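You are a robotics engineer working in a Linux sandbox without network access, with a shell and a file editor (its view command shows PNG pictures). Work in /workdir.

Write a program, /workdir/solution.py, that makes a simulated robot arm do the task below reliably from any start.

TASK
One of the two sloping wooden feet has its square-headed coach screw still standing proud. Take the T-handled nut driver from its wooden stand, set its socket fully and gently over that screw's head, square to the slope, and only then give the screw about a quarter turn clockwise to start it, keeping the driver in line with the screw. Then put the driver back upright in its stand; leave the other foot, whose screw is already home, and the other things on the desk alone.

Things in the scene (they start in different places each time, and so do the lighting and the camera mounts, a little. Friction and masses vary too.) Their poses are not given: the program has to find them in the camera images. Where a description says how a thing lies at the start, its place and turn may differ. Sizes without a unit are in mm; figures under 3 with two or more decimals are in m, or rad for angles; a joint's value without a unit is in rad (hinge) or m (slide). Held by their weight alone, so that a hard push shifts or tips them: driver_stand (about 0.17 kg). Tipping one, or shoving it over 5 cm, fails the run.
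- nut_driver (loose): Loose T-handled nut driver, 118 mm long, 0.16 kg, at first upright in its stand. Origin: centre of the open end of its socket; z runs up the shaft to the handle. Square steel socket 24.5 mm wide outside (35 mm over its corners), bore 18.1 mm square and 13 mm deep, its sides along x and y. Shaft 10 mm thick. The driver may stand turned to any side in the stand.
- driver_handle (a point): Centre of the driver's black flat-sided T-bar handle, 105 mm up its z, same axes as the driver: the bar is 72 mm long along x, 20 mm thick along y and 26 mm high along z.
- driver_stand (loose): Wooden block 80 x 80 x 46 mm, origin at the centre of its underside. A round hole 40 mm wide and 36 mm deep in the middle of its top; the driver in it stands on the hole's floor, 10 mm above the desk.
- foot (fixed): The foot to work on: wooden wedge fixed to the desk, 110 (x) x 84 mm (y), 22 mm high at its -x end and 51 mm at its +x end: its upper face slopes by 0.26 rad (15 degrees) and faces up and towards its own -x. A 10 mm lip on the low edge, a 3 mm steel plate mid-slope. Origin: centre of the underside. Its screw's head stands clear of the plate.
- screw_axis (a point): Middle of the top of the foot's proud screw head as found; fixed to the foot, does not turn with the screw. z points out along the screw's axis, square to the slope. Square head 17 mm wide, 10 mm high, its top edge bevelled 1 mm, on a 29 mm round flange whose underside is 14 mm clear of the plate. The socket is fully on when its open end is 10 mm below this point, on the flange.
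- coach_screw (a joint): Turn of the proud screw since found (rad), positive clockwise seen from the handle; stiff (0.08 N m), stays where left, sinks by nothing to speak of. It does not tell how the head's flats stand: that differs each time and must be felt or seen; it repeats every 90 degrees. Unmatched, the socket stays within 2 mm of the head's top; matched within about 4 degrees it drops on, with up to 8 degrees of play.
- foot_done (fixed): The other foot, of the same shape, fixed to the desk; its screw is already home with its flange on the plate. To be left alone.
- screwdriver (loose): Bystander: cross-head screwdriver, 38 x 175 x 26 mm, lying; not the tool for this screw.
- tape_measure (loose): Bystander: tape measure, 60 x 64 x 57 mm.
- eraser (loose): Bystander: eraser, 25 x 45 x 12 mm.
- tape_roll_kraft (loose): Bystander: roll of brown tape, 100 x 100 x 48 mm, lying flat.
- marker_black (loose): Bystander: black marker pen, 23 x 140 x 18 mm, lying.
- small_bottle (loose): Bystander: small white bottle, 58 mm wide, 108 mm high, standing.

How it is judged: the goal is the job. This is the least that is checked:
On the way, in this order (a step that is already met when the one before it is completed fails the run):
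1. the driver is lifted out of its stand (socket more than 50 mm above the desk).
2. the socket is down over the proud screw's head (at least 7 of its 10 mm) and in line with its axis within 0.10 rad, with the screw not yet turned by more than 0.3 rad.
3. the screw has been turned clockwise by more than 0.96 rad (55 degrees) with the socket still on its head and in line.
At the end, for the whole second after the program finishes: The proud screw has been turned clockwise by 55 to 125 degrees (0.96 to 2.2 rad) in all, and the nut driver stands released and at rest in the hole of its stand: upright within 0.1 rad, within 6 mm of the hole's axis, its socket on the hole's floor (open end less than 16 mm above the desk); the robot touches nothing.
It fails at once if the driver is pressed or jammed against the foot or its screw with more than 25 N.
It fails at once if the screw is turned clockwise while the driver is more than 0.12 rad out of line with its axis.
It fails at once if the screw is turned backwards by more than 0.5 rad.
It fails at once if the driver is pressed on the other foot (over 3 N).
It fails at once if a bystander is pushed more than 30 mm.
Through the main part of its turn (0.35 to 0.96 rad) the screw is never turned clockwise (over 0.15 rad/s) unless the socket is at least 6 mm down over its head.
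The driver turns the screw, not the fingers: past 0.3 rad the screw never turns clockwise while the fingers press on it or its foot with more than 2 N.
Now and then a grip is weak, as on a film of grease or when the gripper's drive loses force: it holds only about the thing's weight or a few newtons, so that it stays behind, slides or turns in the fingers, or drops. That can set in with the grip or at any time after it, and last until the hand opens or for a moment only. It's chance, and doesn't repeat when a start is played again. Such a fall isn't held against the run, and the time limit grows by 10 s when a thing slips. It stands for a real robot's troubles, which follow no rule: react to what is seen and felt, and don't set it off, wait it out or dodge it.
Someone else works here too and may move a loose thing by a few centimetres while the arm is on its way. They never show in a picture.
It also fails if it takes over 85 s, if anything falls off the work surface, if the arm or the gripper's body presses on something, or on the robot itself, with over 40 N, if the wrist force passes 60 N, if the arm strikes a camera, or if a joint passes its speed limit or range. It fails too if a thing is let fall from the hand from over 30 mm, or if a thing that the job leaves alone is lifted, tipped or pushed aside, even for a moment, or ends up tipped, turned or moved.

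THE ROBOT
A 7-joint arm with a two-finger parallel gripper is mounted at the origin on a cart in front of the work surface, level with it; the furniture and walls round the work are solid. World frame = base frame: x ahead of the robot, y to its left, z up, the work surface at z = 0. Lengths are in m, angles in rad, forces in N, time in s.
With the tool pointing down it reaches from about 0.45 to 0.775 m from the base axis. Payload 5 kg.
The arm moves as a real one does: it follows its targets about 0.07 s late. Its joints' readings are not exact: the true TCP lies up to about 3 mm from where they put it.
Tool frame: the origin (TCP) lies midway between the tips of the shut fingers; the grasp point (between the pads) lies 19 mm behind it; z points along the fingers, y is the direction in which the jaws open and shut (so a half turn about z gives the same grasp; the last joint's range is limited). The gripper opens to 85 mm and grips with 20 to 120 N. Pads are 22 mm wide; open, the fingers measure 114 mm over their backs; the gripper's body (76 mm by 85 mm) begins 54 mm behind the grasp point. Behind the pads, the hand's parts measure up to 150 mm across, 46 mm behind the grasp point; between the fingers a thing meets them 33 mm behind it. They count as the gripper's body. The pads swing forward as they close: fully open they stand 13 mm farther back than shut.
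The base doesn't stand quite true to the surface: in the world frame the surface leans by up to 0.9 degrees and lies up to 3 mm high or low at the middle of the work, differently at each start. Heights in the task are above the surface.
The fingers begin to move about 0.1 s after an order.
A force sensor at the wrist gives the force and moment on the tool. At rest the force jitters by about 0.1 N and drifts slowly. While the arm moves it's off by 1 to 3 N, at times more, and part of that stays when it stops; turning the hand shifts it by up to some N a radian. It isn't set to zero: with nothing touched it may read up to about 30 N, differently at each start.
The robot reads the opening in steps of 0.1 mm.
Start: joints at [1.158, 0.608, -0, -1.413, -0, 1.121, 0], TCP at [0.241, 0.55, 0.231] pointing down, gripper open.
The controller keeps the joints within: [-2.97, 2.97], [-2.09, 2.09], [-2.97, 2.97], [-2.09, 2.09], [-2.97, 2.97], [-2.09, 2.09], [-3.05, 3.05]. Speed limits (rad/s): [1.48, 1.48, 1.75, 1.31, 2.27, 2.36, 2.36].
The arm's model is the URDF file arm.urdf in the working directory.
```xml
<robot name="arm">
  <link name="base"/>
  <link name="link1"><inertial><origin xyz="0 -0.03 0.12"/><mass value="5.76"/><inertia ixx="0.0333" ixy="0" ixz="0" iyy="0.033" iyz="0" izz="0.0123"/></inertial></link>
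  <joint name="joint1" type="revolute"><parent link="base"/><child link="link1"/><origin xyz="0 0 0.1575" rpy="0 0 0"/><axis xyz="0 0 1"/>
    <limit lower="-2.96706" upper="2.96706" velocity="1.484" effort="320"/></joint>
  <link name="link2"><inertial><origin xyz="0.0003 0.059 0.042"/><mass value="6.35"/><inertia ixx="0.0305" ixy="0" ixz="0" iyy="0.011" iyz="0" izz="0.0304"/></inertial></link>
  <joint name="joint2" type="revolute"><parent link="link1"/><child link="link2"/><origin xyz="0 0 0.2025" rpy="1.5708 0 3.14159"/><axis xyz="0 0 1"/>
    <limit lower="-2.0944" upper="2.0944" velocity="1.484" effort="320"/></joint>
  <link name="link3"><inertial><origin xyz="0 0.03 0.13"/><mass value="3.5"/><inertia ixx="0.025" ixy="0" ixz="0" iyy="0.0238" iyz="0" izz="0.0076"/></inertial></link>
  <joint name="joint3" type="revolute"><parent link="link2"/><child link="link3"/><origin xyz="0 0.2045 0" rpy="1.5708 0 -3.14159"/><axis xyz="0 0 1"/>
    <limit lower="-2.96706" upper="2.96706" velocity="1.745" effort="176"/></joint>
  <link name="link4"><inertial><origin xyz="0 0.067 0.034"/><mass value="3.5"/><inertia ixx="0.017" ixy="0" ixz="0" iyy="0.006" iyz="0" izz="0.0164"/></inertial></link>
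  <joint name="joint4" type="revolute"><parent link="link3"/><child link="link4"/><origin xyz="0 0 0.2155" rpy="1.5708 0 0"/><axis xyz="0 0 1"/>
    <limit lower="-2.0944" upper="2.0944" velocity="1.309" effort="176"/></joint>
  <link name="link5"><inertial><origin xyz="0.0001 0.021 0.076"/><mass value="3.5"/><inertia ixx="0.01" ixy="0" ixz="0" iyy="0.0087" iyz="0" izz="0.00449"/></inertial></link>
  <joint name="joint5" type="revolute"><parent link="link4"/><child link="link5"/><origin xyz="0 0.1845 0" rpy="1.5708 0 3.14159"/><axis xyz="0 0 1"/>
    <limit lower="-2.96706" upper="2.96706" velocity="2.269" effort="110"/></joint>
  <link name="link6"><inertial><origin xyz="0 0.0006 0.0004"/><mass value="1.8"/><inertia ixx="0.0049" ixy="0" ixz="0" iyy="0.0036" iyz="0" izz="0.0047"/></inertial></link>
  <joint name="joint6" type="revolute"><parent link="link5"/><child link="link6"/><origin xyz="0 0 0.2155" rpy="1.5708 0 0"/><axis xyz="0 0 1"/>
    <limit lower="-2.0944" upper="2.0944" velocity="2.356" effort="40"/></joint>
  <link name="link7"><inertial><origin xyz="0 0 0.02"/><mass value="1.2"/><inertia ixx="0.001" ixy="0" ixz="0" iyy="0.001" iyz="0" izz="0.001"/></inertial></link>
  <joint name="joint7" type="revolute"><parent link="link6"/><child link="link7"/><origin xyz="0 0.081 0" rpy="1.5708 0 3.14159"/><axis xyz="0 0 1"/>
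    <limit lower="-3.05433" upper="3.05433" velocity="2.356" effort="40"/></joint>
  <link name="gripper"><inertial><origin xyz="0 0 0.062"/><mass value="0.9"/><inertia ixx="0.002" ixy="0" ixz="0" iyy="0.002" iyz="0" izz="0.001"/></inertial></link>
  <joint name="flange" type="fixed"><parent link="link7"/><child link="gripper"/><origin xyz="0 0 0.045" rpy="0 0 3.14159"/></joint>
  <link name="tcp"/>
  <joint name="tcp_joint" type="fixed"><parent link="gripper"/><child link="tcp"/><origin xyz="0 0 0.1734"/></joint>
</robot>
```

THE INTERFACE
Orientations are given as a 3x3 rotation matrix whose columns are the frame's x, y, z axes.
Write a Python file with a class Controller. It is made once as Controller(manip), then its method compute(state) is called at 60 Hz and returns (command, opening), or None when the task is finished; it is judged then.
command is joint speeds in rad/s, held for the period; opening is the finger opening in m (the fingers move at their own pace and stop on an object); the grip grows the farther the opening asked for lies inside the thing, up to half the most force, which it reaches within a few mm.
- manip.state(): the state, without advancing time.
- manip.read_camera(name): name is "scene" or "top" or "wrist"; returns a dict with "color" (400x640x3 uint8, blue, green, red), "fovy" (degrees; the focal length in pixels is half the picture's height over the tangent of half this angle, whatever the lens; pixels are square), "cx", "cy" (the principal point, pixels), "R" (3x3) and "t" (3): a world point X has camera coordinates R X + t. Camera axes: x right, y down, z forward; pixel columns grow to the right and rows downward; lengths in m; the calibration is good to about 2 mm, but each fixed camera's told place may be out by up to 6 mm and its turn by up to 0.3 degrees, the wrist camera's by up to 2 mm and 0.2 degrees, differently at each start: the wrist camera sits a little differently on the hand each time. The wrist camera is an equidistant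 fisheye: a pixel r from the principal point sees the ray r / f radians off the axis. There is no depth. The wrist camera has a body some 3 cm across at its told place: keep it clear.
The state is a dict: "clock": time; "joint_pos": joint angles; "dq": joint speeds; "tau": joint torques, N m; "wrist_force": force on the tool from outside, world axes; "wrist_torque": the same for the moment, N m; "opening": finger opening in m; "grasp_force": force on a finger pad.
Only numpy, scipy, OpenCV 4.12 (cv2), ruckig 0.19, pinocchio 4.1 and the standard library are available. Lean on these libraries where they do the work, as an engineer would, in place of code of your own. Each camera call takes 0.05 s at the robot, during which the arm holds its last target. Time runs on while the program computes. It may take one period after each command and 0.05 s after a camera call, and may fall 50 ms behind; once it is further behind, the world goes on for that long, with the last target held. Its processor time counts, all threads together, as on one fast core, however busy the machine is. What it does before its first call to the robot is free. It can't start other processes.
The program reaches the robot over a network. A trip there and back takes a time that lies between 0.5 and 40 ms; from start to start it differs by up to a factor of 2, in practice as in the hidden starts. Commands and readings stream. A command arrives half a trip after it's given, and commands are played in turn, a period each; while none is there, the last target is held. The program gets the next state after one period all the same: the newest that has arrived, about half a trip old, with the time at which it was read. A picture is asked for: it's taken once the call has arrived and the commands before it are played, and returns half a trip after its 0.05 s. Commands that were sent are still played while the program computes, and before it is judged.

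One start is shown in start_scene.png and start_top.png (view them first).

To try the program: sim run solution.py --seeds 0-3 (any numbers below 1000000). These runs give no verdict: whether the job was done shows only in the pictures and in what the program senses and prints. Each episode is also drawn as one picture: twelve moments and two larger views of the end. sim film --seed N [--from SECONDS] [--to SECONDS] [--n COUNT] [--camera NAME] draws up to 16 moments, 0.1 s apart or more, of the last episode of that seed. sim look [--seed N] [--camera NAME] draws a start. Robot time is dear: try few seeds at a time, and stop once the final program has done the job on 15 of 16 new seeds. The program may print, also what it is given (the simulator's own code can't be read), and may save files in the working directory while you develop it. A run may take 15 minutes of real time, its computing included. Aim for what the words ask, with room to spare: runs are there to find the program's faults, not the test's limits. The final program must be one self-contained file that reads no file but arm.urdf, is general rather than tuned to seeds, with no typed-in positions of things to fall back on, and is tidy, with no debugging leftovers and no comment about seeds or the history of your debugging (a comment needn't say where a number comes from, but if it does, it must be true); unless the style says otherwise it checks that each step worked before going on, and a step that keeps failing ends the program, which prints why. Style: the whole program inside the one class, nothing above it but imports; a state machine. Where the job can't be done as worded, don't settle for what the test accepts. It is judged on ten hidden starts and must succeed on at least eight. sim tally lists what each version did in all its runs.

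View /workdir/start_scene.png

View /workdir/start_top.png

```bash
cd /workdir; ls -la; sim --help; sim run --help; sim look --help; sim film --help; nproc; python -V; pip list 2>/dev/null
```

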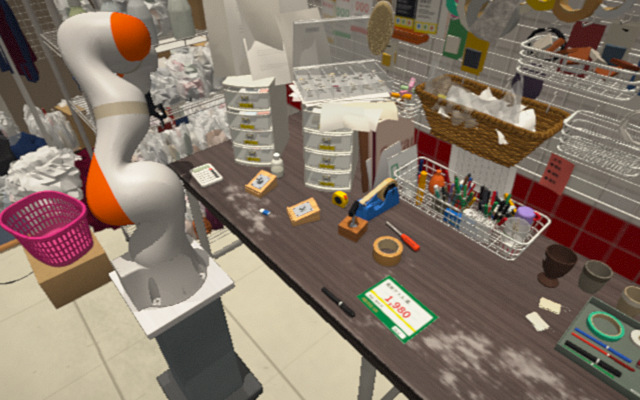

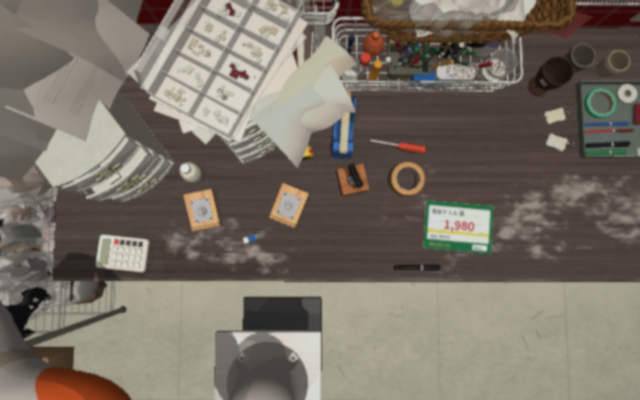

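```text
total 760
drwxr-xr-x  3 agent agent   4096 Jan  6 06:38 .
drwxr-xr-x 23 root  root    4096 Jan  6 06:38 ..
-rw-r--r--  1 agent agent   3293 Jan  1  1970 arm.urdf
drwxr-xr-x  2 agent agent   4096 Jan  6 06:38 pics
-rw-r--r--  1 agent agent 451137 Jan  1  1970 start_scene.png
-rw-r--r--  1 agent agent 303460 Jan  1  1970 start_top.png
usage: sim [-h] {run,look,film,tally} ...

positional arguments:
  {run,look,film,tally}

options:
  -h, --help            show this help message and exit
usage: sim run [-h] [--seeds SEEDS] [--film] program

positional arguments:
  program

options:
  -h, --help     show this help message and exit
  --seeds SEEDS
  --film
usage: sim look [-h] [--seed SEED] [--camera CAMERA]

options:
  -h, --help       show this help message and exit
  --seed SEED
  --camera CAMERA
usage: sim film [-h] [--seed SEED] [--from START] [--to STOP] [--n N]
                [--camera CAMERA]

options:
  -h, --help       show this help message and exit
  --seed SEED
  --from START
  --to STOP
  --n N
  --camera CAMERA
4
Python 3.13.15
```

```bash
cd /workdir; mkdir -p dev d; cat > dev/cap0.py <<'E'
import numpy as np, cv2, pickle, time, os
class Controller:
    def __init__(s, m):
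        s.m=m
    def compute(s, st):
        out={c:s.m.read_camera(c) for c in ("scene","top","wrist")}
        out['st']=st
        k=len([f for f in os.listdir('/workdir/d') if f.startswith('start')])
        pickle.dump(out,open(f'/workdir/d/start{k}.pkl','wb'))
        if k==0:
            print(st)
            for c in ("scene","top","wrist"):
                print(c,{a:b for a,b in out[c].items() if a!='color'}, -np.array(out[c]['R']).T@out[c]['t'])
        return None
E
time sim run dev/cap0.py --seeds 0-11; ls pics d; sim tally
```

```text
seed 0: ran (1.46 s)
  peaks (forces smoothed over 0.04 s; joint_speed as a share of its limit): {'wrist_N': 0.03, 'joint_speed': 0.0}
seed 1: ran (1.46 s)
  peaks (forces smoothed over 0.04 s; joint_speed as a share of its limit): {'wrist_N': 0.04, 'joint_speed': 0.0}
  printed:
    {'clock': 0.0, 'joint_pos': array([ 1.15800036e+00,  6.07800819e-01,  2.53419326e-07, -1.41320066e+00,
            3.31572911e-07,  1.12060102e+00, -5.30943416e-07]), 'dq': array([-9.93670959e-04, -4.59927904e-05,  1.12257878e-03,  9.04353442e-04,
            7.57187454e-04,  1.24801473e-03,  4.96003439e-04]), 'tau': array([-6.65850211e-01, -5.79508283e+01, -8.34730690e-01,  2.39491334e+01,
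           -6.73015789e-01, -6.88846628e-03,  6.32934745e-03]), 'wrist_force': array([  1.98401242, -12.24827799,  -5.60772831]), 'wrist_torque': array([-0.12995347,  0.04107726, -0.15496484]), 'grasp_force': 0.0, 'opening': 0.085412}
    scene {'fovy': 53.00150074711706, 'cx': 318.8028038074941, 'cy': 201.52343520742352, 'R': array([[ 0.75216927, -0.65886289, -0.01187769],
           [-0.43123725, -0.47851883, -0.76488833],
           [ 0.49827284,  0.58044761, -0.64405338]]), 't': array([-0.5076771 ,  0.25638011,  1.32914551])} [-0.16985733 -0.98330622  1.04611278]
    top {'fovy': 47.351730356866724, 'cx': 312.693813427254, 'cy': 197.8781759819577, 'R': array([[-0.01919214, -0.99979668,  0.00618588],
           [-0.9976863 ,  0.0187473 , -0.06534968],
           [ 0.06522042, -0.00742577, -0.99784325]]), 't': array([-0.12572317,  0.53414173,  1.36597504])} [ 0.44140352 -0.12556791  1.39871267]
    wrist {'fovy': 64.48410926907292, 'cx': 322.62118456565076, 'cy': 195.61790221345777, 'R': array([[ 9.15778552e-01, -4.01683360e-01,  3.48931105e-04],
           [-3.87569515e-01, -8.83372163e-01,  2.63521331e-01],
           [-1.05543898e-01, -2.41462418e-01, -9.64653506e-01]]), 't': array([-0.01600314,  0.54527906,  0.53645682])} [0.28260861 0.60479031 0.37380787]
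seed 2: ran (1.47 s)
  peaks (forces smoothed over 0.04 s; joint_speed as a share of its limit): {'wrist_N': 0.03, 'joint_speed': 0.0}
seed 3: ran (1.46 s)
  peaks (forces smoothed over 0.04 s; joint_speed as a share of its limit): {'wrist_N': 0.02, 'joint_speed': 0.0}
seed 4: ran (1.46 s)
  peaks (forces smoothed over 0.04 s; joint_speed as a share of its limit): {'wrist_N': 0.04, 'joint_speed': 0.0}
seed 5: ran (1.46 s)
  peaks (forces smoothed over 0.04 s; joint_speed as a share of its limit): {'wrist_N': 0.03, 'joint_speed': 0.0}
seed 6: ran (1.46 s)
  peaks (forces smoothed over 0.04 s; joint_speed as a share of its limit): {'wrist_N': 0.02, 'joint_speed': 0.0}
seed 7: ran (1.46 s)
  peaks (forces smoothed over 0.04 s; joint_speed as a share of its limit): {'wrist_N': 0.03, 'joint_speed': 0.0}
seed 8: ran (1.46 s)
  peaks (forces smoothed over 0.04 s; joint_speed as a share of its limit): {'wrist_N': 0.03, 'joint_speed': 0.0}
seed 9: ran (1.46 s)
  peaks (forces smoothed over 0.04 s; joint_speed as a share of its limit): {'wrist_N': 0.03, 'joint_speed': 0.0}
seed 10: ran (1.46 s)
  peaks (forces smoothed over 0.04 s; joint_speed as a share of its limit): {'wrist_N': 0.04, 'joint_speed': 0.0}
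seed 11: ran (1.46 s)
  peaks (forces smoothed over 0.04 s; joint_speed as a share of its limit): {'wrist_N': 0.03, 'joint_speed': 0.0}
12 run
d:
start0.pkl
start1.pkl
start10.pkl
start11.pkl
start2.pkl
start3.pkl
start4.pkl
start5.pkl
start6.pkl
start7.pkl
start8.pkl
start9.pkl

pics:
version 1, dev/cap0.py: 12 runs, on seeds 0-11; peak wrist force 0 N, highest fall 0 mm, largest shift of a thing to be left alone 0 mm
The program as it stands hasn't run.

real	0m32.907s
user	0m0.036s
sys	0m0.012s
```

```bash
cd /workdir; cat > dev/m0.py <<'E'
import pickle,cv2,numpy as np
D=[pickle.load(open(f'd/start{k}.pkl','rb')) for k in range(12)]
def grid(ims,n): return np.vstack([np.hstack(ims[i:i+n]) for i in range(0,len(ims),n)])
cv2.imwrite('d/top.png',grid([cv2.resize(d['top']['color'][80:300,110:510],None,fx=1.6,fy=1.6,interpolation=cv2.INTER_CUBIC) for d in D],3))
cv2.imwrite('d/scene.png',grid([cv2.resize(d['scene']['color'][120:340,150:550],None,fx=1.6,fy=1.6,interpolation=cv2.INTER_CUBIC) for d in D],3))
cv2.imwrite('d/wrist.png',grid([d['wrist']['color'] for d in D[:4]],2))
for d in D:
    print([ (np.round(-d[c]['R'].T@d[c]['t'],3).tolist(),round(d[c]['fovy'],1)) for c in ('top','scene','wrist')])
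E
python dev/m0.py
```

View /workdir/d/top.png

View /workdir/d/scene.png

View /workdir/d/wrist.png

```text
[([0.441, -0.126, 1.399], 47.4), ([-0.17, -0.983, 1.046], 53.0), ([0.283, 0.605, 0.374], 64.5)]
[([0.425, -0.128, 1.405], 47.4), ([-0.199, -1.011, 1.029], 53.0), ([0.283, 0.605, 0.374], 64.5)]
[([0.407, -0.149, 1.425], 47.4), ([-0.206, -1.014, 1.031], 53.0), ([0.283, 0.605, 0.374], 64.5)]
[([0.404, -0.141, 1.417], 47.4), ([-0.21, -0.996, 1.029], 53.0), ([0.283, 0.605, 0.374], 64.5)]
[([0.401, -0.147, 1.423], 47.4), ([-0.192, -0.988, 1.024], 53.0), ([0.283, 0.605, 0.374], 64.5)]
[([0.439, -0.125, 1.398], 47.4), ([-0.178, -0.978, 1.07], 53.0), ([0.283, 0.605, 0.374], 64.5)]
[([0.416, -0.135, 1.395], 47.4), ([-0.22, -1.008, 1.016], 53.0), ([0.283, 0.605, 0.374], 64.5)]
[([0.424, -0.151, 1.429], 47.4), ([-0.17, -0.977, 1.067], 53.0), ([0.283, 0.605, 0.374], 64.5)]
[([0.407, -0.12, 1.416], 47.4), ([-0.208, -0.982, 1.059], 53.0), ([0.283, 0.605, 0.374], 64.5)]
[([0.413, -0.125, 1.422], 47.4), ([-0.192, -0.965, 1.046], 53.0), ([0.283, 0.605, 0.374], 64.5)]
[([0.428, -0.14, 1.431], 47.4), ([-0.202, -0.987, 1.037], 53.0), ([0.283, 0.605, 0.374], 64.5)]
[([0.393, -0.123, 1.392], 47.4), ([-0.218, -0.974, 1.052], 53.0), ([0.283, 0.605, 0.374], 64.5)]
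```

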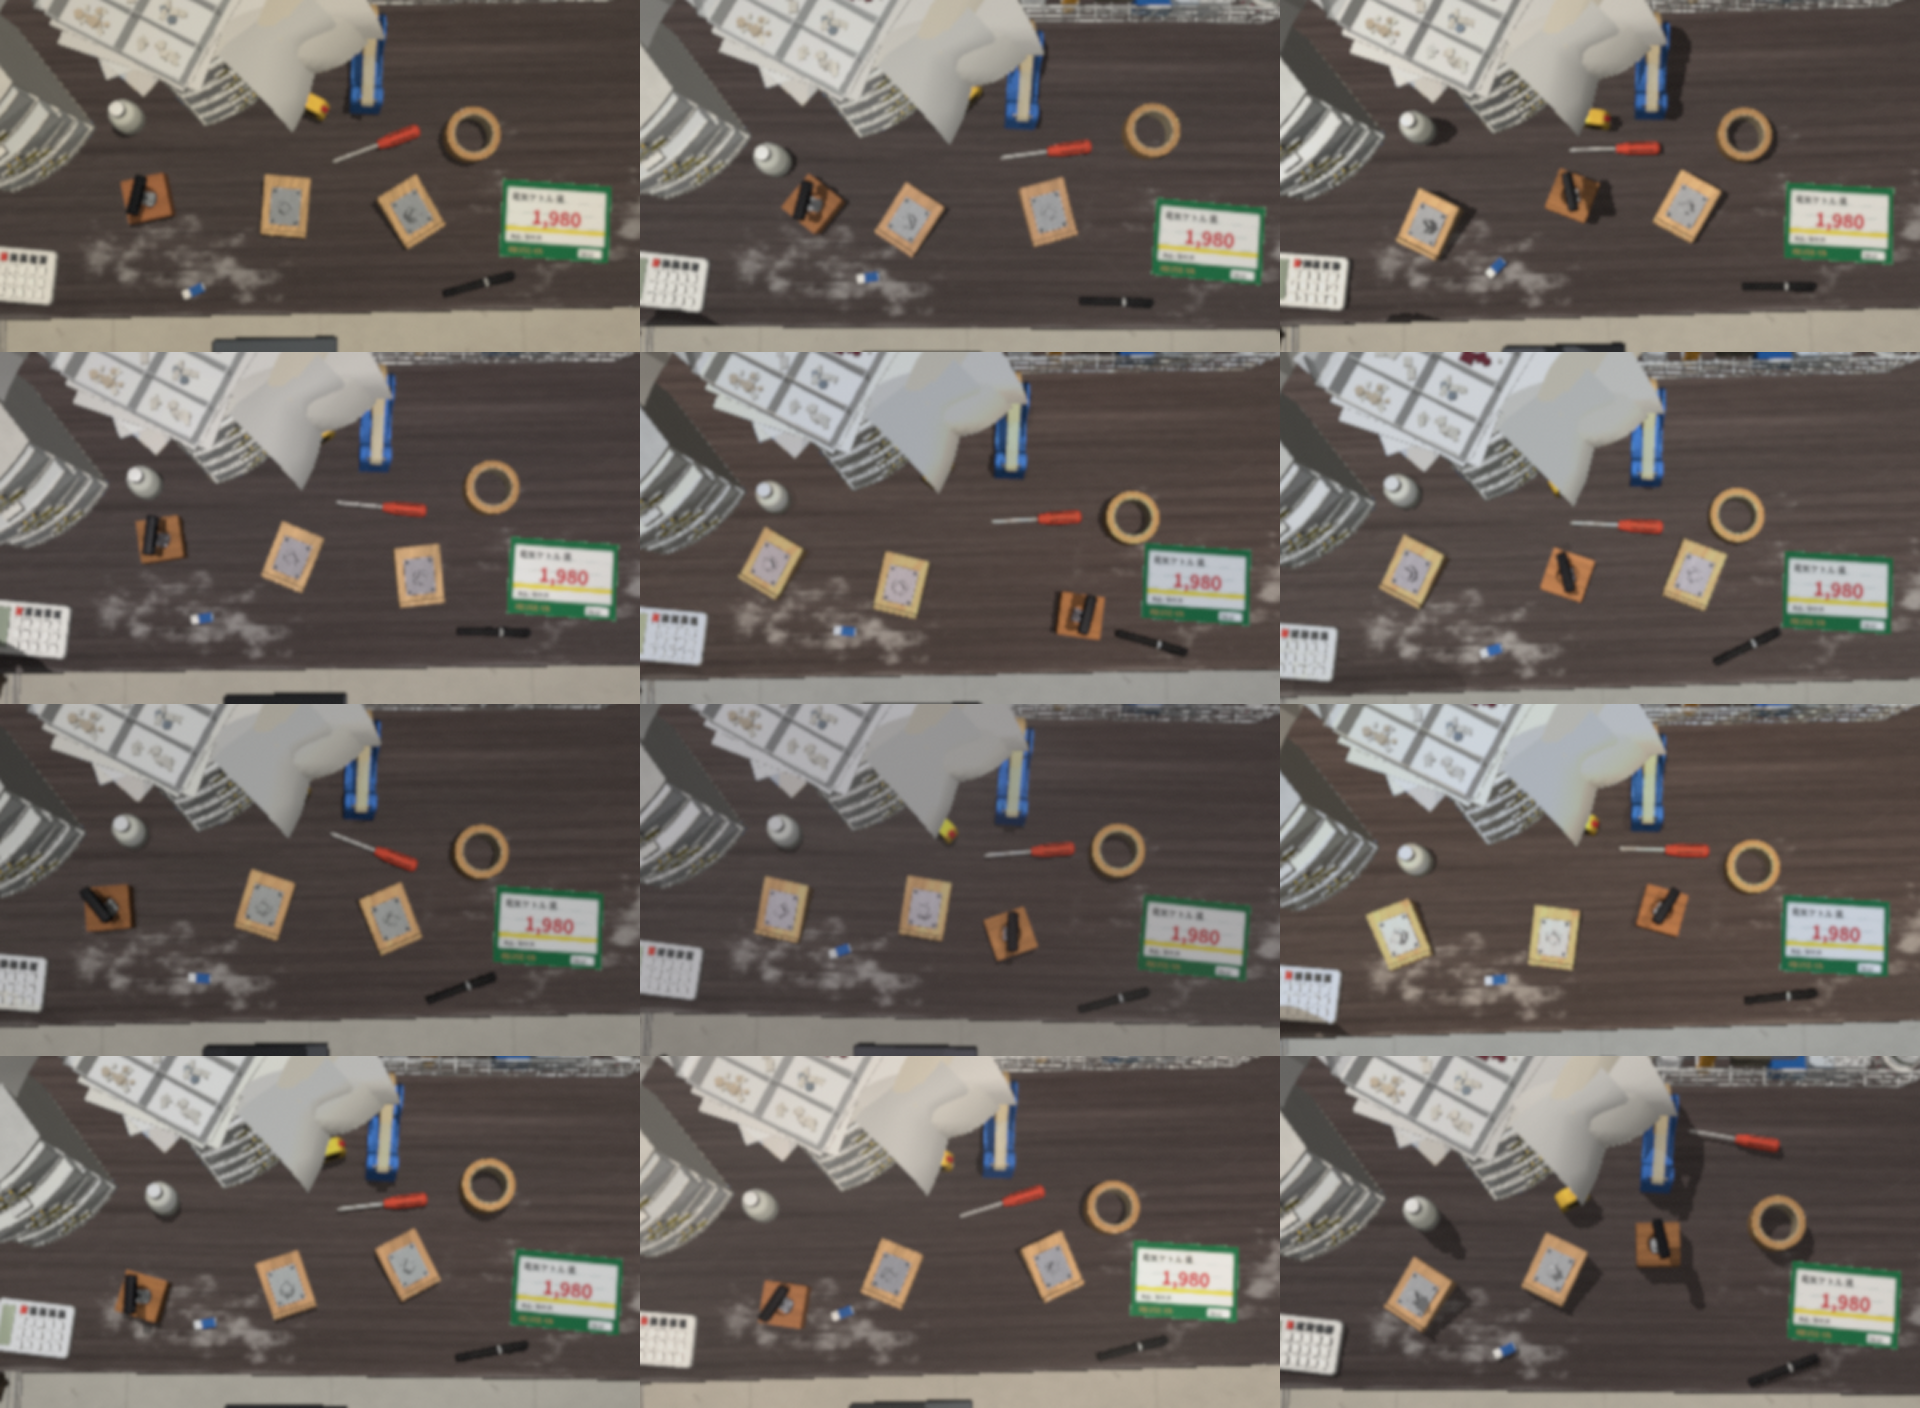

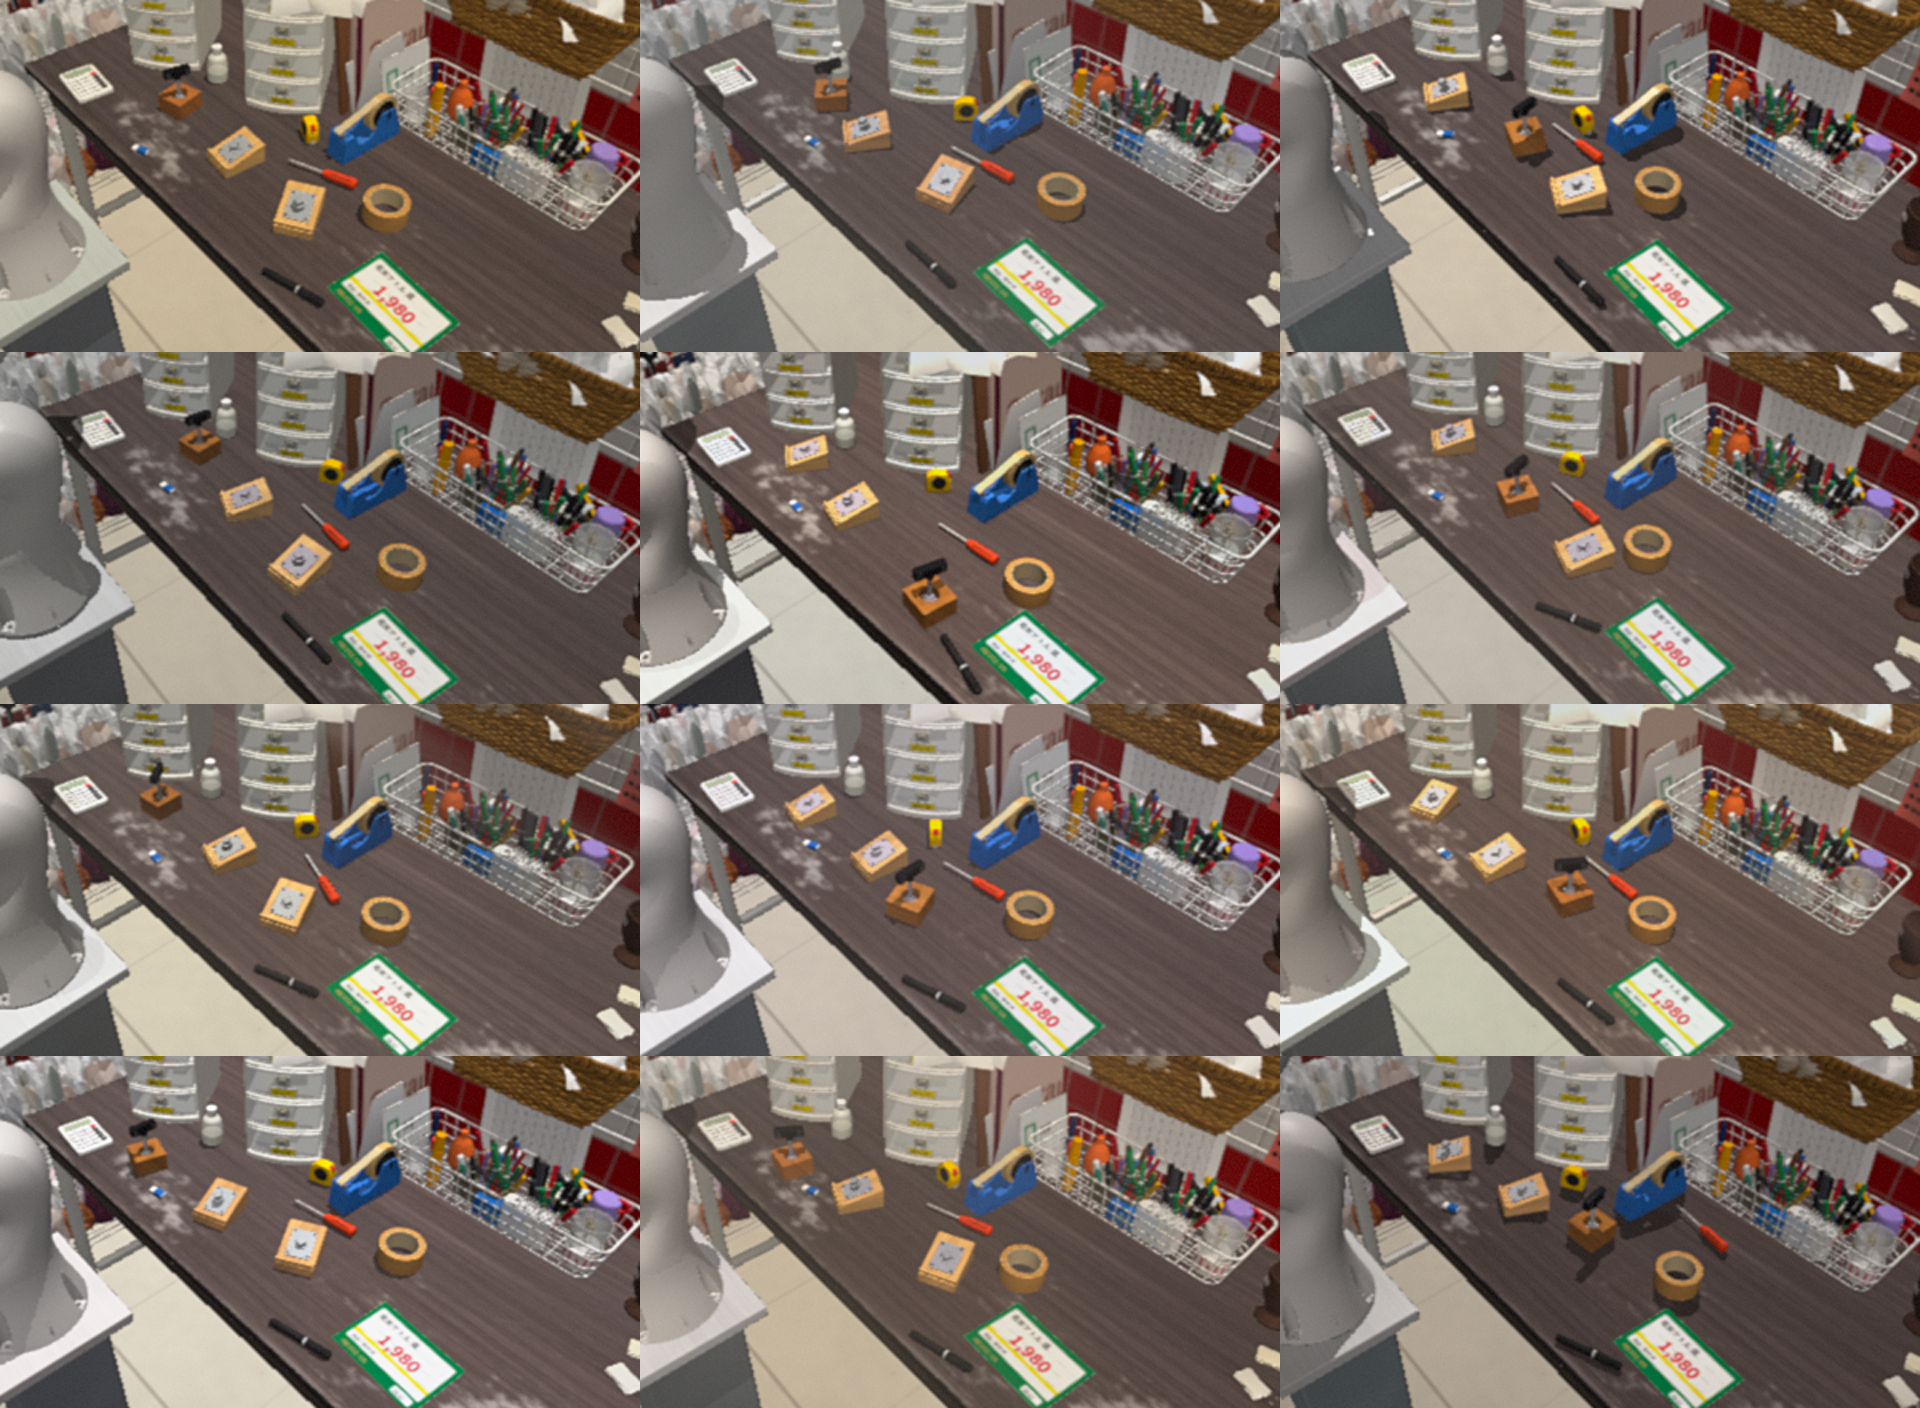

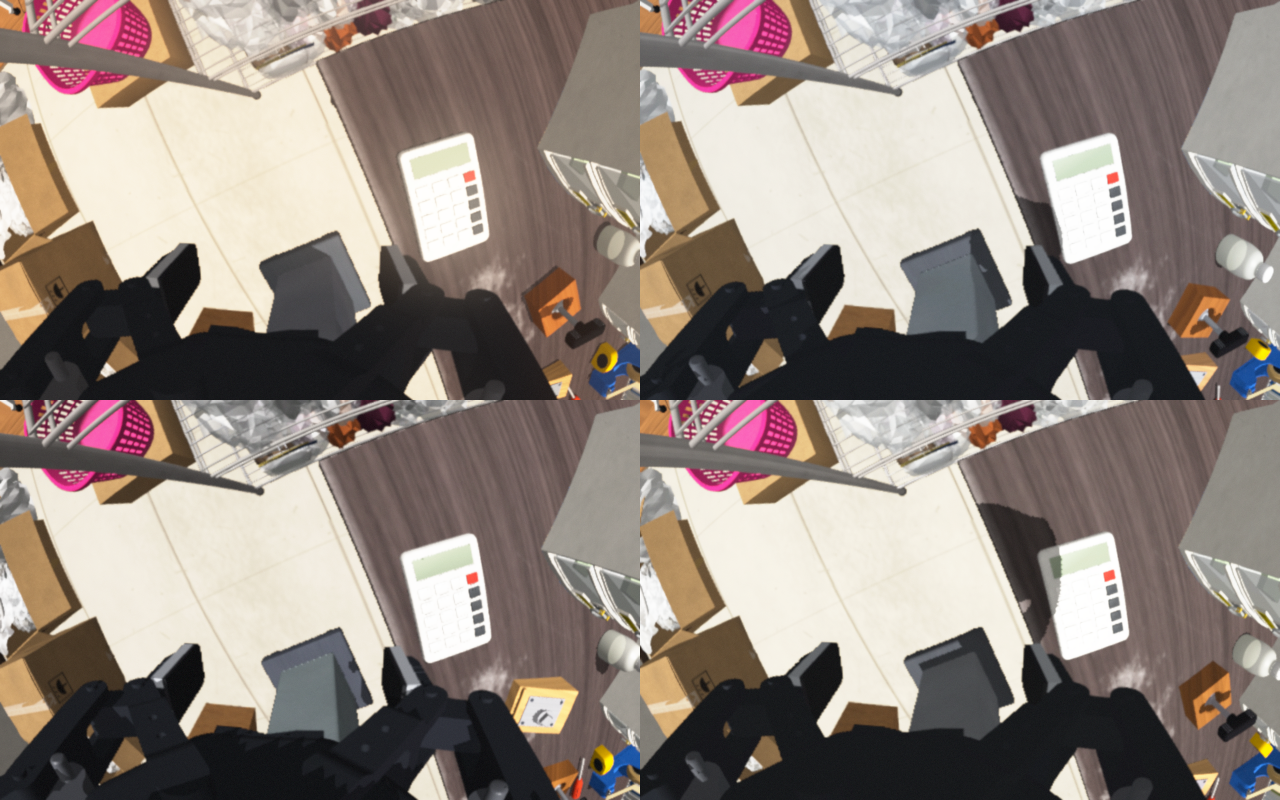

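```bash
cd /workdir; cat > dev/m1.py <<'E'
import pickle,cv2,numpy as np
d=pickle.load(open('d/start0.pkl','rb'))
a=cv2.resize(d['top']['color'][0:240,20:420],None,fx=3,fy=3,interpolation=cv2.INTER_CUBIC)
b=cv2.resize(d['scene']['color'][0:240,120:520],None,fx=3,fy=3,interpolation=cv2.INTER_CUBIC)
cv2.imwrite('d/a.png',np.vstack([a,b]))
import pinocchio as pin
m=pin.buildModelFromUrdf('arm.urdf');da=m.createData()
for k in range(3):
  d=pickle.load(open(f'd/start{k}.pkl','rb'))
  pin.framesForwardKinematics(m,da,d['st']['joint_pos']);T=da.oMf[m.getFrameId('tcp')]
  c=d['wrist']
  print(T.rotation.round(3),T.rotation.T@(-c['R'].T@c['t']-T.translation),(T.rotation.T@c['R'].T).round(4),c['cx'],c['cy'],c['fovy'])
E
python dev/m1.py
```

View /workdir/d/a.png

```text
[[ 0.401  0.916 -0.   ]
 [ 0.916 -0.401 -0.   ]
 [-0.    -0.    -1.   ]] [ 0.06737679  0.01624486 -0.14249019] [[-6.000e-04 -9.647e-01 -2.635e-01]
 [ 1.000e+00 -6.000e-04  2.000e-04]
 [-4.000e-04 -2.635e-01  9.647e-01]] 322.62118456565076 195.61790221345777 64.48410926907292
[[ 0.401  0.916 -0.   ]
 [ 0.916 -0.401 -0.   ]
 [-0.    -0.    -1.   ]] [ 0.06737577  0.01624477 -0.14248965] [[-6.000e-04 -9.647e-01 -2.635e-01]
 [ 1.000e+00 -6.000e-04  2.000e-04]
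 [-4.000e-04 -2.635e-01  9.647e-01]] 322.62118456565076 195.61790221345777 64.48410926907292
[[ 0.401  0.916 -0.   ]
 [ 0.916 -0.401 -0.   ]
 [-0.    -0.    -1.   ]] [ 0.06737794  0.01624376 -0.1424872 ] [[-6.000e-04 -9.647e-01 -2.635e-01]
 [ 1.000e+00 -6.000e-04  2.000e-04]
 [-4.000e-04 -2.635e-01  9.647e-01]] 322.62118456565076 195.61790221345777 64.48410926907292
```

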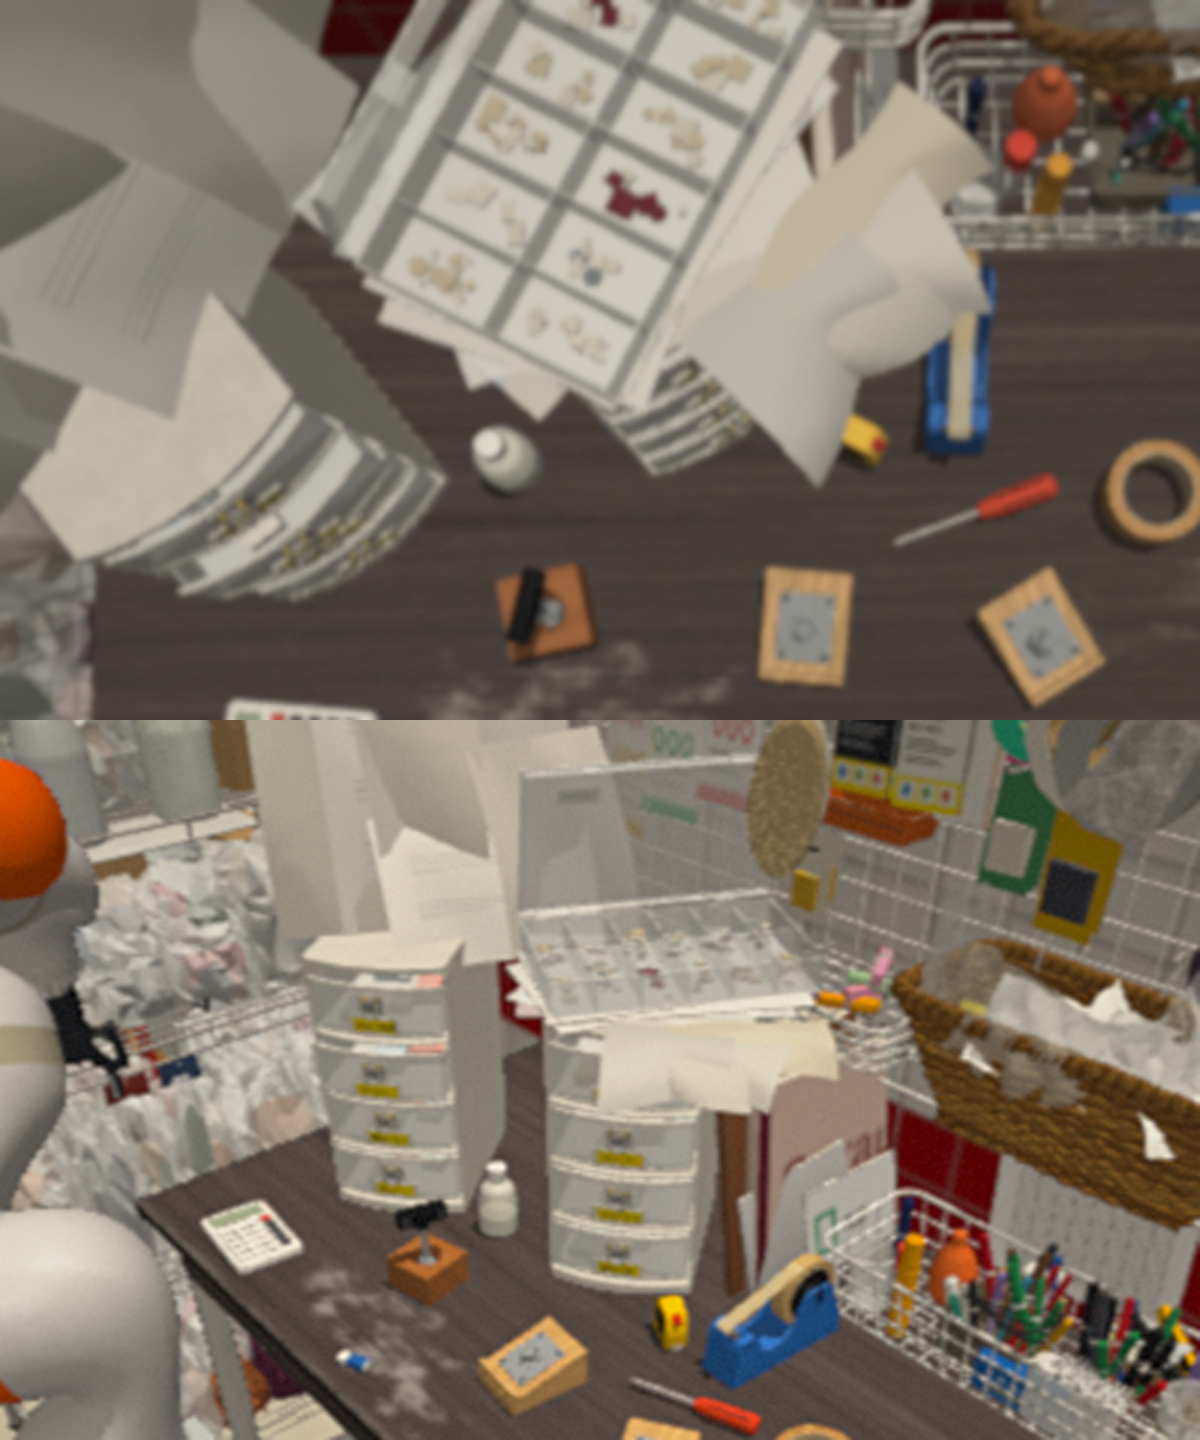

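```bash
cd /workdir; cat > dev/m2.py <<'E'
import pickle,cv2,numpy as np
d=pickle.load(open('d/start0.pkl','rb'))
def ray(c,u,v):
    c=d[c];f=200/np.tan(np.radians(c['fovy']/2));r=c['R'].T@np.array([(u-c['cx'])/f,(v-c['cy'])/f,1]);return -c['R'].T@c['t'],r/np.linalg.norm(r)
def tri(a,b):
    o1,r1=ray('top',a[0]/3+20,a[1]/3);o2,r2=ray('scene',b[0]/3+120,(b[1]-720)/3)
    s=np.linalg.lstsq(np.c_[r1,-r2],o2-o1,rcond=None)[0];return (o1+s[0]*r1).round(3),(o2+s[1]*r2).round(3)
print(tri((820,487),(600,1105)));print(tri((990,310),(750,1112)));print(tri((610,400),(553,1020)));print(tri((300,405),(445,975)));print(tri((78,560),(305,955)))
def pl(u,v,z=0):
    o,r=ray('top',u/3+20,v/3);return (o+r*(z-o[2])/r[2]).round(3)
for p in [(445,480),(655,472),(290,598),(805,628),(1040,635),(550,612),(510,465)]:print(pl(*p))
E
python dev/m2.py
```

```text
(array([ 0.59 , -0.091,  0.375]), array([ 0.6  , -0.099,  0.376]))
(array([ 0.723, -0.222,  0.375]), array([ 0.716, -0.216,  0.372]))
(array([0.653, 0.062, 0.401]), array([0.661, 0.056, 0.402]))
(array([0.658, 0.298, 0.38 ]), array([0.67 , 0.29 , 0.379]))
(array([0.543, 0.454, 0.394]), array([0.554, 0.447, 0.391]))
[0.658 0.307 0.   ]
[ 0.663  0.091 -0.   ]
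[0.54  0.465 0.   ]
[ 0.499 -0.061  0.   ]
[ 0.487 -0.301  0.   ]
[0.52 0.2  0.  ]
[0.673 0.24  0.   ]
```

```bash
cd /workdir; cat > dev/m3.py <<'E'
import pickle,cv2,numpy as np
ims=[]
for k in range(12):
    c=pickle.load(open(f'd/start{k}.pkl','rb'))['top']
    xs=np.arange(.72,.38,-.002);ys=np.arange(.42,-.48,-.002)
    X,Y=np.meshgrid(xs,ys,indexing='ij');P=np.stack([X,Y,0*X+.04],-1)@c['R'].T+c['t']
    f=200/np.tan(np.radians(c['fovy']/2))
    im=cv2.remap(c['color'],(P[...,0]/P[...,2]*f+c['cx']).astype('f4'),(P[...,1]/P[...,2]*f+c['cy']).astype('f4'),1)
    a=im.astype('f4');w=(a[...,2]-a[...,0])/(a[...,2]+a[...,0]+20)
    m=((w>.18)&(a[...,1]>a[...,0])).astype('u1')
    cs,_=cv2.findContours(m,cv2.RETR_EXTERNAL,cv2.CHAIN_APPROX_NONE)
    o=[]
    for cc in cs:
        (u,v),(A,B),an=cv2.minAreaRect(cc)
        if min(A,B)>30:
            mm=np.zeros_like(m);cv2.drawContours(mm,[cc],0,1,-1);col=np.median(a[(mm&m)>0],0)
            x,y=.72-v*.002,.42-u*.002
            o.append(f"({x:.3f},{y:.3f} r{np.hypot(x,y):.3f} {A*2:.0f}x{B*2:.0f} {an:.0f} {col.astype(int)})")
    print(k,*o)
    ims.append(np.hstack([im,np.repeat(np.clip(w*500,0,255).astype('u1')[...,None],3,2)]))
cv2.imwrite('d/a.png',np.hstack([np.vstack(ims[:6]),np.vstack(ims[6:])]))
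E
python dev/m3.py
```

View /workdir/d/a.png

```text
0 (0.485,-0.296 r0.568 116x95 60 [ 95 139 174]) (0.500,-0.061 r0.504 91x118 6 [ 95 139 174]) (0.520,0.195 r0.555 89x92 79 [ 54  81 123]) (0.627,-0.415 r0.752 106x113 45 [ 80 116 148])
1 (0.507,-0.014 r0.508 92x115 34 [104 140 178]) (0.522,-0.275 r0.590 116x92 75 [102 137 175]) (0.535,0.167 r0.560 92x88 38 [ 51  74 108]) (0.672,-0.447 r0.807 96x62 90 [ 83 119 148])
2 (0.492,0.208 r0.534 99x114 27 [109 153 191]) (0.510,-0.286 r0.585 93x122 31 [110 155 194]) (0.538,-0.069 r0.542 90x88 23 [ 59  83 118]) (0.645,-0.401 r0.759 106x110 90 [ 83 120 151])
3 (0.476,-0.308 r0.567 115x90 85 [110 147 182]) (0.514,-0.069 r0.519 89x115 23 [111 149 183]) (0.551,0.181 r0.579 87x90 82 [ 59  84 119]) (0.642,-0.437 r0.777 104x82 90 [ 90 126 159])
4 (0.473,-0.011 r0.473 90x115 14 [110 155 182]) (0.519,0.236 r0.570 96x112 31 [106 150 177]) (0.593,-0.438 r0.737 106x80 90 [ 91 134 161])
5 (0.508,-0.069 r0.513 88x88 20 [ 73 108 159]) (0.501,-0.304 r0.586 89x116 22 [120 167 192]) (0.523,0.219 r0.567 94x112 28 [115 159 186]) (0.609,-0.389 r0.723 106x106 90 [ 99 142 175])
6 (0.491,-0.277 r0.564 116x92 69 [ 95 134 167]) (0.519,0.245 r0.574 87x92 86 [ 48  72 105]) (0.520,-0.042 r0.522 90x117 18 [ 96 135 168]) (0.614,-0.436 r0.753 104x84 90 [ 79 113 142])
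7 (0.468,-0.229 r0.521 87x87 70 [ 64  94 133]) (0.504,0.207 r0.545 92x113 10 [ 96 128 157]) (0.512,-0.065 r0.517 87x114 8 [ 96 128 158]) (0.631,-0.428 r0.762 106x100 90 [ 86 121 150])
8 (0.476,-0.044 r0.478 90x116 7 [117 168 189]) (0.491,0.244 r0.548 119x95 69 [117 168 188]) (0.522,-0.249 r0.579 90x90 18 [ 65  99 150]) (0.602,-0.424 r0.736 108x108 0 [ 92 136 167])
9 (0.455,0.231 r0.510 92x87 15 [ 59  87 125]) (0.479,-0.041 r0.481 118x90 71 [ 98 136 174]) (0.520,-0.272 r0.587 116x94 61 [ 97 135 173]) (0.670,-0.425 r0.793 100x106 90 [ 92 131 164])
10 (0.444,0.194 r0.485 92x87 9 [ 70  99 144]) (0.497,-0.010 r0.497 91x116 24 [106 147 186]) (0.502,-0.318 r0.594 117x94 68 [108 150 190]) (0.613,-0.430 r0.749 106x96 90 [ 91 128 163])
11 (0.470,0.215 r0.517 97x111 32 [101 139 177]) (0.518,-0.035 r0.519 92x117 24 [105 144 184]) (0.567,-0.228 r0.611 88x88 88 [ 55  81 118]) (0.610,-0.437 r0.750 108x82 90 [ 82 116 147])
```

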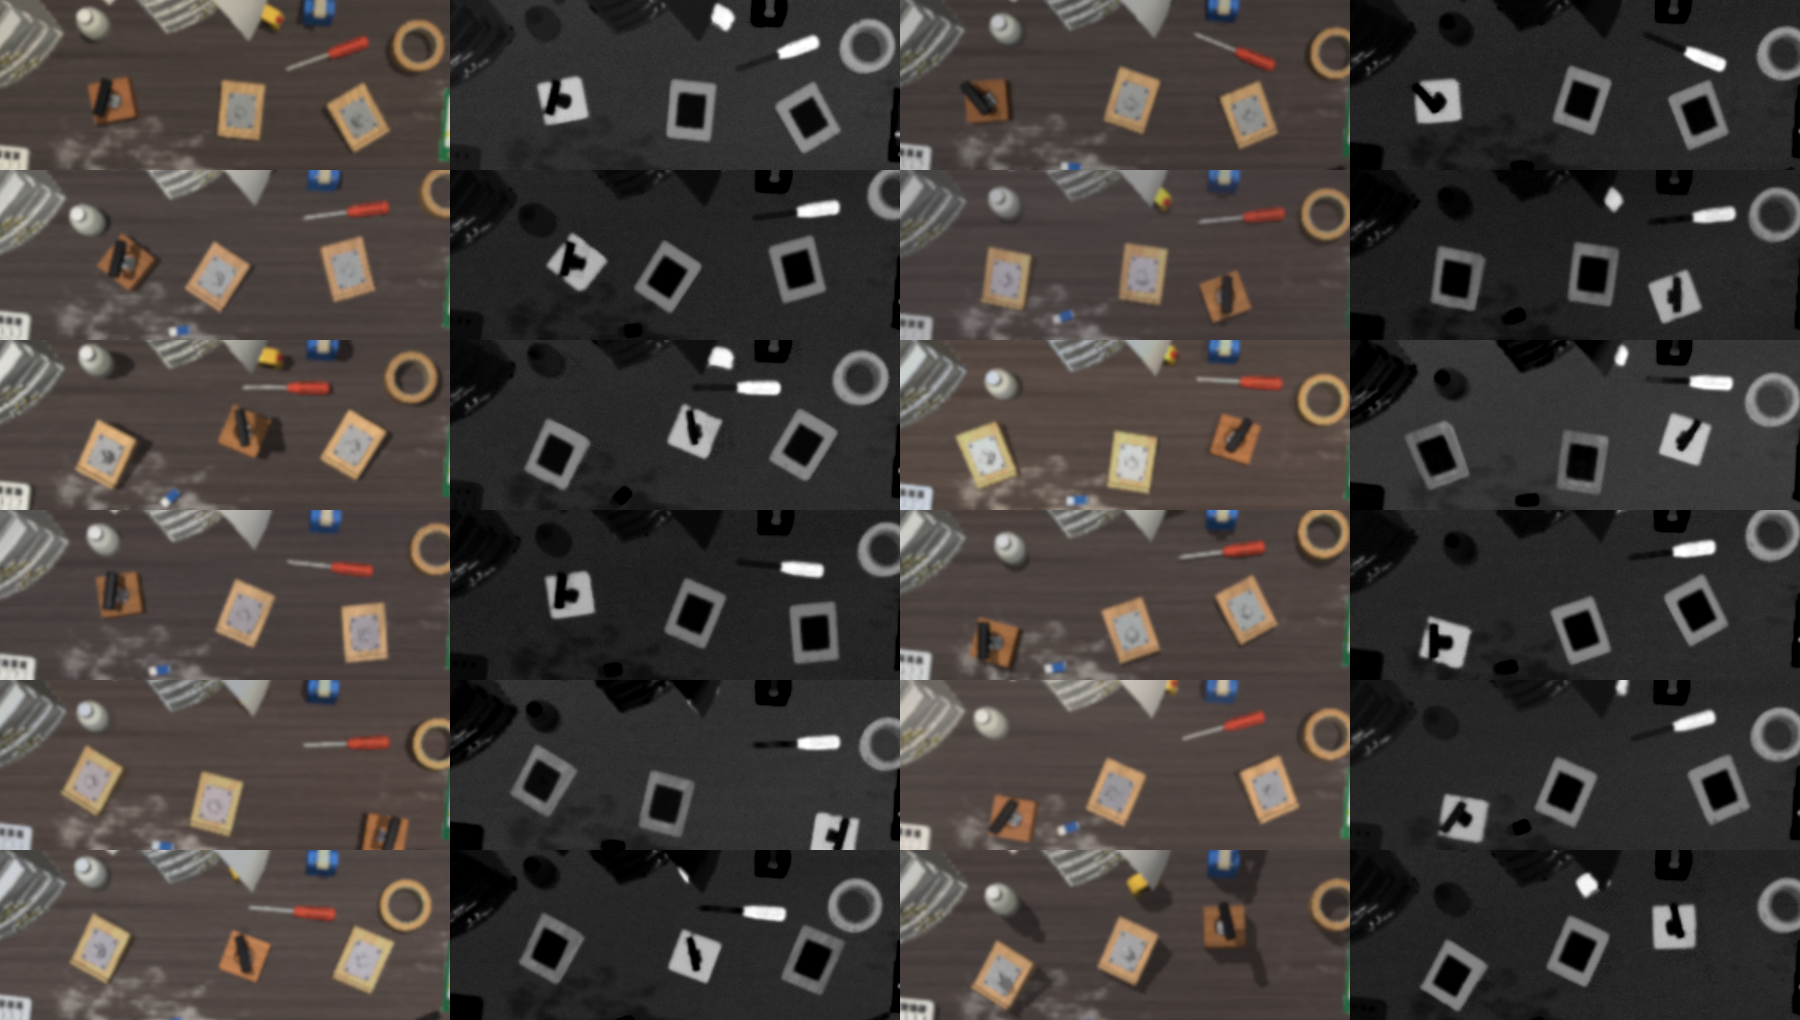

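```bash
cd /workdir; cat > dev/base.py <<'E'
import numpy as np, cv2, pickle, os, pinocchio as pin, ruckig
from scipy.spatial.transform import Rotation as Rot
class Base:
    DT=1/60
    def __init__(s,m):
        s.m=m;s.model=pin.buildModelFromUrdf('arm.urdf');s.data=s.model.createData();s.tcp=s.model.getFrameId('tcp')
        s.gen=None;s.op=.085;s.log=[];s.shots=[]
    def fk(s,q):
        pin.framesForwardKinematics(s.model,s.data,q);return s.data.oMf[s.tcp].copy()
    def ik(s,T,q):
        q=q.copy()
        for _ in range(40):
            C=s.fk(q);e=np.r_[T.translation-C.translation,pin.log3(T.rotation@C.rotation.T)]
            if np.abs(e).max()<1e-6:break
            J=pin.computeFrameJacobian(s.model,s.data,q,s.tcp,pin.LOCAL_WORLD_ALIGNED);J[:,2]=0
            d=J.T@np.linalg.solve(J@J.T+1e-6*np.eye(6),e);q+=d/max(1,np.abs(d).max()/.3)
        return q
    def down(s,h): return np.array([[np.cos(h),np.sin(h),0],[np.sin(h),-np.cos(h),0],[0,0,-1.]])
    def movej(s,g,k=.6):
        assert np.all(np.abs(g)<np.array([2.97,2.09,2.97,2.085,2.97,2.09,3.05])),g
        i=ruckig.InputParameter(7);i.current_position=s.q.tolist();i.target_position=g.tolist()
        i.max_velocity=(k*np.array([1.48,1.48,1.75,1.31,2.27,2.36,2.36])).tolist();i.max_acceleration=[3.]*7;i.max_jerk=[20.]*7;i.synchronization=ruckig.Synchronization.Phase
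        t=ruckig.Trajectory(7);ruckig.Ruckig(7).calculate(i,t)
        for n in range(1,int(t.duration*60)+2): yield np.array(t.at_time(min(n/60,t.duration))[0])
    def wait(s,t):
        for _ in range(int(t*60)): yield s.q
    def shot(s,tag,name='wrist'):
        c=s.m.read_camera(name);c['tag']=tag;c['q']=s.m.state()['joint_pos'];c['qc']=s.q.copy();c['name']=name;c['clock']=s.st['clock'];s.shots.append(c);return c
    def find(s):
        c=s.shot('top','top')
        xs=np.arange(.72,.33,-.002);ys=np.arange(.42,-.48,-.002)
        X,Y=np.meshgrid(xs,ys,indexing='ij');P=np.stack([X,Y,0*X+.04],-1)@c['R'].T+c['t']
        f=200/np.tan(np.radians(c['fovy']/2))
        a=cv2.remap(c['color'],(P[...,0]/P[...,2]*f+c['cx']).astype('f4'),(P[...,1]/P[...,2]*f+c['cy']).astype('f4'),1).astype('f4')
        w=(a[...,2]-a[...,0])/(a[...,2]+a[...,0]+20)
        m=((w>.19)&(a[...,1]>a[...,0])).astype('u1');feet=[];stand=None
        for cc in cv2.findContours(m,cv2.RETR_EXTERNAL,cv2.CHAIN_APPROX_NONE)[0]:
            (u,v),(A,B),an=cv2.minAreaRect(cc);p=np.array([.72-v*.002,.42-u*.002,.045])
            if min(A,B)>35 and p[0]<.59:
                if max(A,B)>52: feet.append(p)
                else: stand=p
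        return feet,stand
    def compute(s,st):
        s.st=st
        if s.gen is None: s.q=st['joint_pos'].copy();s.gen=s.run()
        try:q=next(s.gen)
        except StopIteration:
            pickle.dump((s.shots,s.log),open(f"d/{s.NAME}_{int(abs(s.log[0][0]['wrist_force'][0])*1000)}.pkl",'wb'));return None
        s.log.append((st,q.copy(),s.op));v=(q-s.q)*60;s.q=q
        return v,s.op
E
cat > dev/cap1.py <<'E'
exec(open('/workdir/dev/base.py').read())
class Controller(Base):
    NAME='views'
    def run(s):
        feet,stand=s.find();print(feet,stand)
        for tag,p in sorted([('foot',f) for f in feet]+[('stand',stand)],key=lambda a:-a[1][1]):
            az=np.arctan2(p[1],p[0]);z=.185 if tag=='stand' else .13
            for n,(dh,zz,off) in enumerate([(0,.19,.035),(1.3,z,.06),(0,z,.03),(-1.3,z,.06),(-1.3,z,0.),(-1.3,.19,0.03)]):
                R=s.down(az+dh);t=np.r_[p[:2],zz]-R@np.array([off,0.008,0])
                r=np.hypot(*t[:2]);t[:2]*=max(1,.425/r)
                yield from s.movej(s.ik(pin.SE3(R,t),s.q));yield from s.wait(.3);s.shot((tag,p,n))
E
sim run dev/cap1.py --seeds 0-3; ls d pics
```

```text
seed 0: ran (30.29 s, 0.05 s of it while the program computed)
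  peaks (forces smoothed over 0.04 s; joint_speed as a share of its limit): {'wrist_N': 3.74, 'joint_speed': 0.6}
  printed:
    [array([ 0.50714877, -0.01486096,  0.045     ]), array([ 0.52235739, -0.27451392,  0.045     ])] [0.53517982 0.16650157 0.045     ]
seed 1: ran (30.24 s, 0.06 s of it while the program computed)
  peaks (forces smoothed over 0.04 s; joint_speed as a share of its limit): {'wrist_N': 3.76, 'joint_speed': 0.6}
  printed:
    [array([ 0.48521243, -0.29579272,  0.045     ]), array([ 0.50012706, -0.06077173,  0.045     ])] [0.51946153 0.19469231 0.045     ]
seed 2: ran (30.34 s, 0.07 s of it while the program computed)
  peaks (forces smoothed over 0.04 s; joint_speed as a share of its limit): {'wrist_N': 3.75, 'joint_speed': 0.6}
  printed:
    [array([0.4918    , 0.20759999, 0.045     ]), array([ 0.51032352, -0.28579407,  0.045     ])] [ 0.53757986 -0.06840829  0.045     ]
seed 3: ran (30.15 s)
  peaks (forces smoothed over 0.04 s; joint_speed as a share of its limit): {'wrist_N': 3.75, 'joint_speed': 0.6}
  printed:
    [array([ 0.47522943, -0.30798236,  0.045     ]), array([ 0.51400705, -0.06910825,  0.045     ])] [0.55077994 0.18046698 0.045     ]
seed 0 drawn, picture: /workdir/pics/film_16_0.png
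seed 1 drawn, picture: /workdir/pics/film_16_1.png
seed 2 drawn, picture: /workdir/pics/film_16_2.png
seed 3 drawn, picture: /workdir/pics/film_16_3.png
4 run
d:
a.png
scene.png
start0.pkl
start1.pkl
start10.pkl
start11.pkl
start2.pkl
start3.pkl
start4.pkl
start5.pkl
start6.pkl
start7.pkl
start8.pkl
start9.pkl
top.png
views_1984.pkl
views_496.pkl
views_6089.pkl
views_6660.pkl
wrist.png

pics:
film_16_0.png
film_16_1.png
film_16_2.png
film_16_3.png
```

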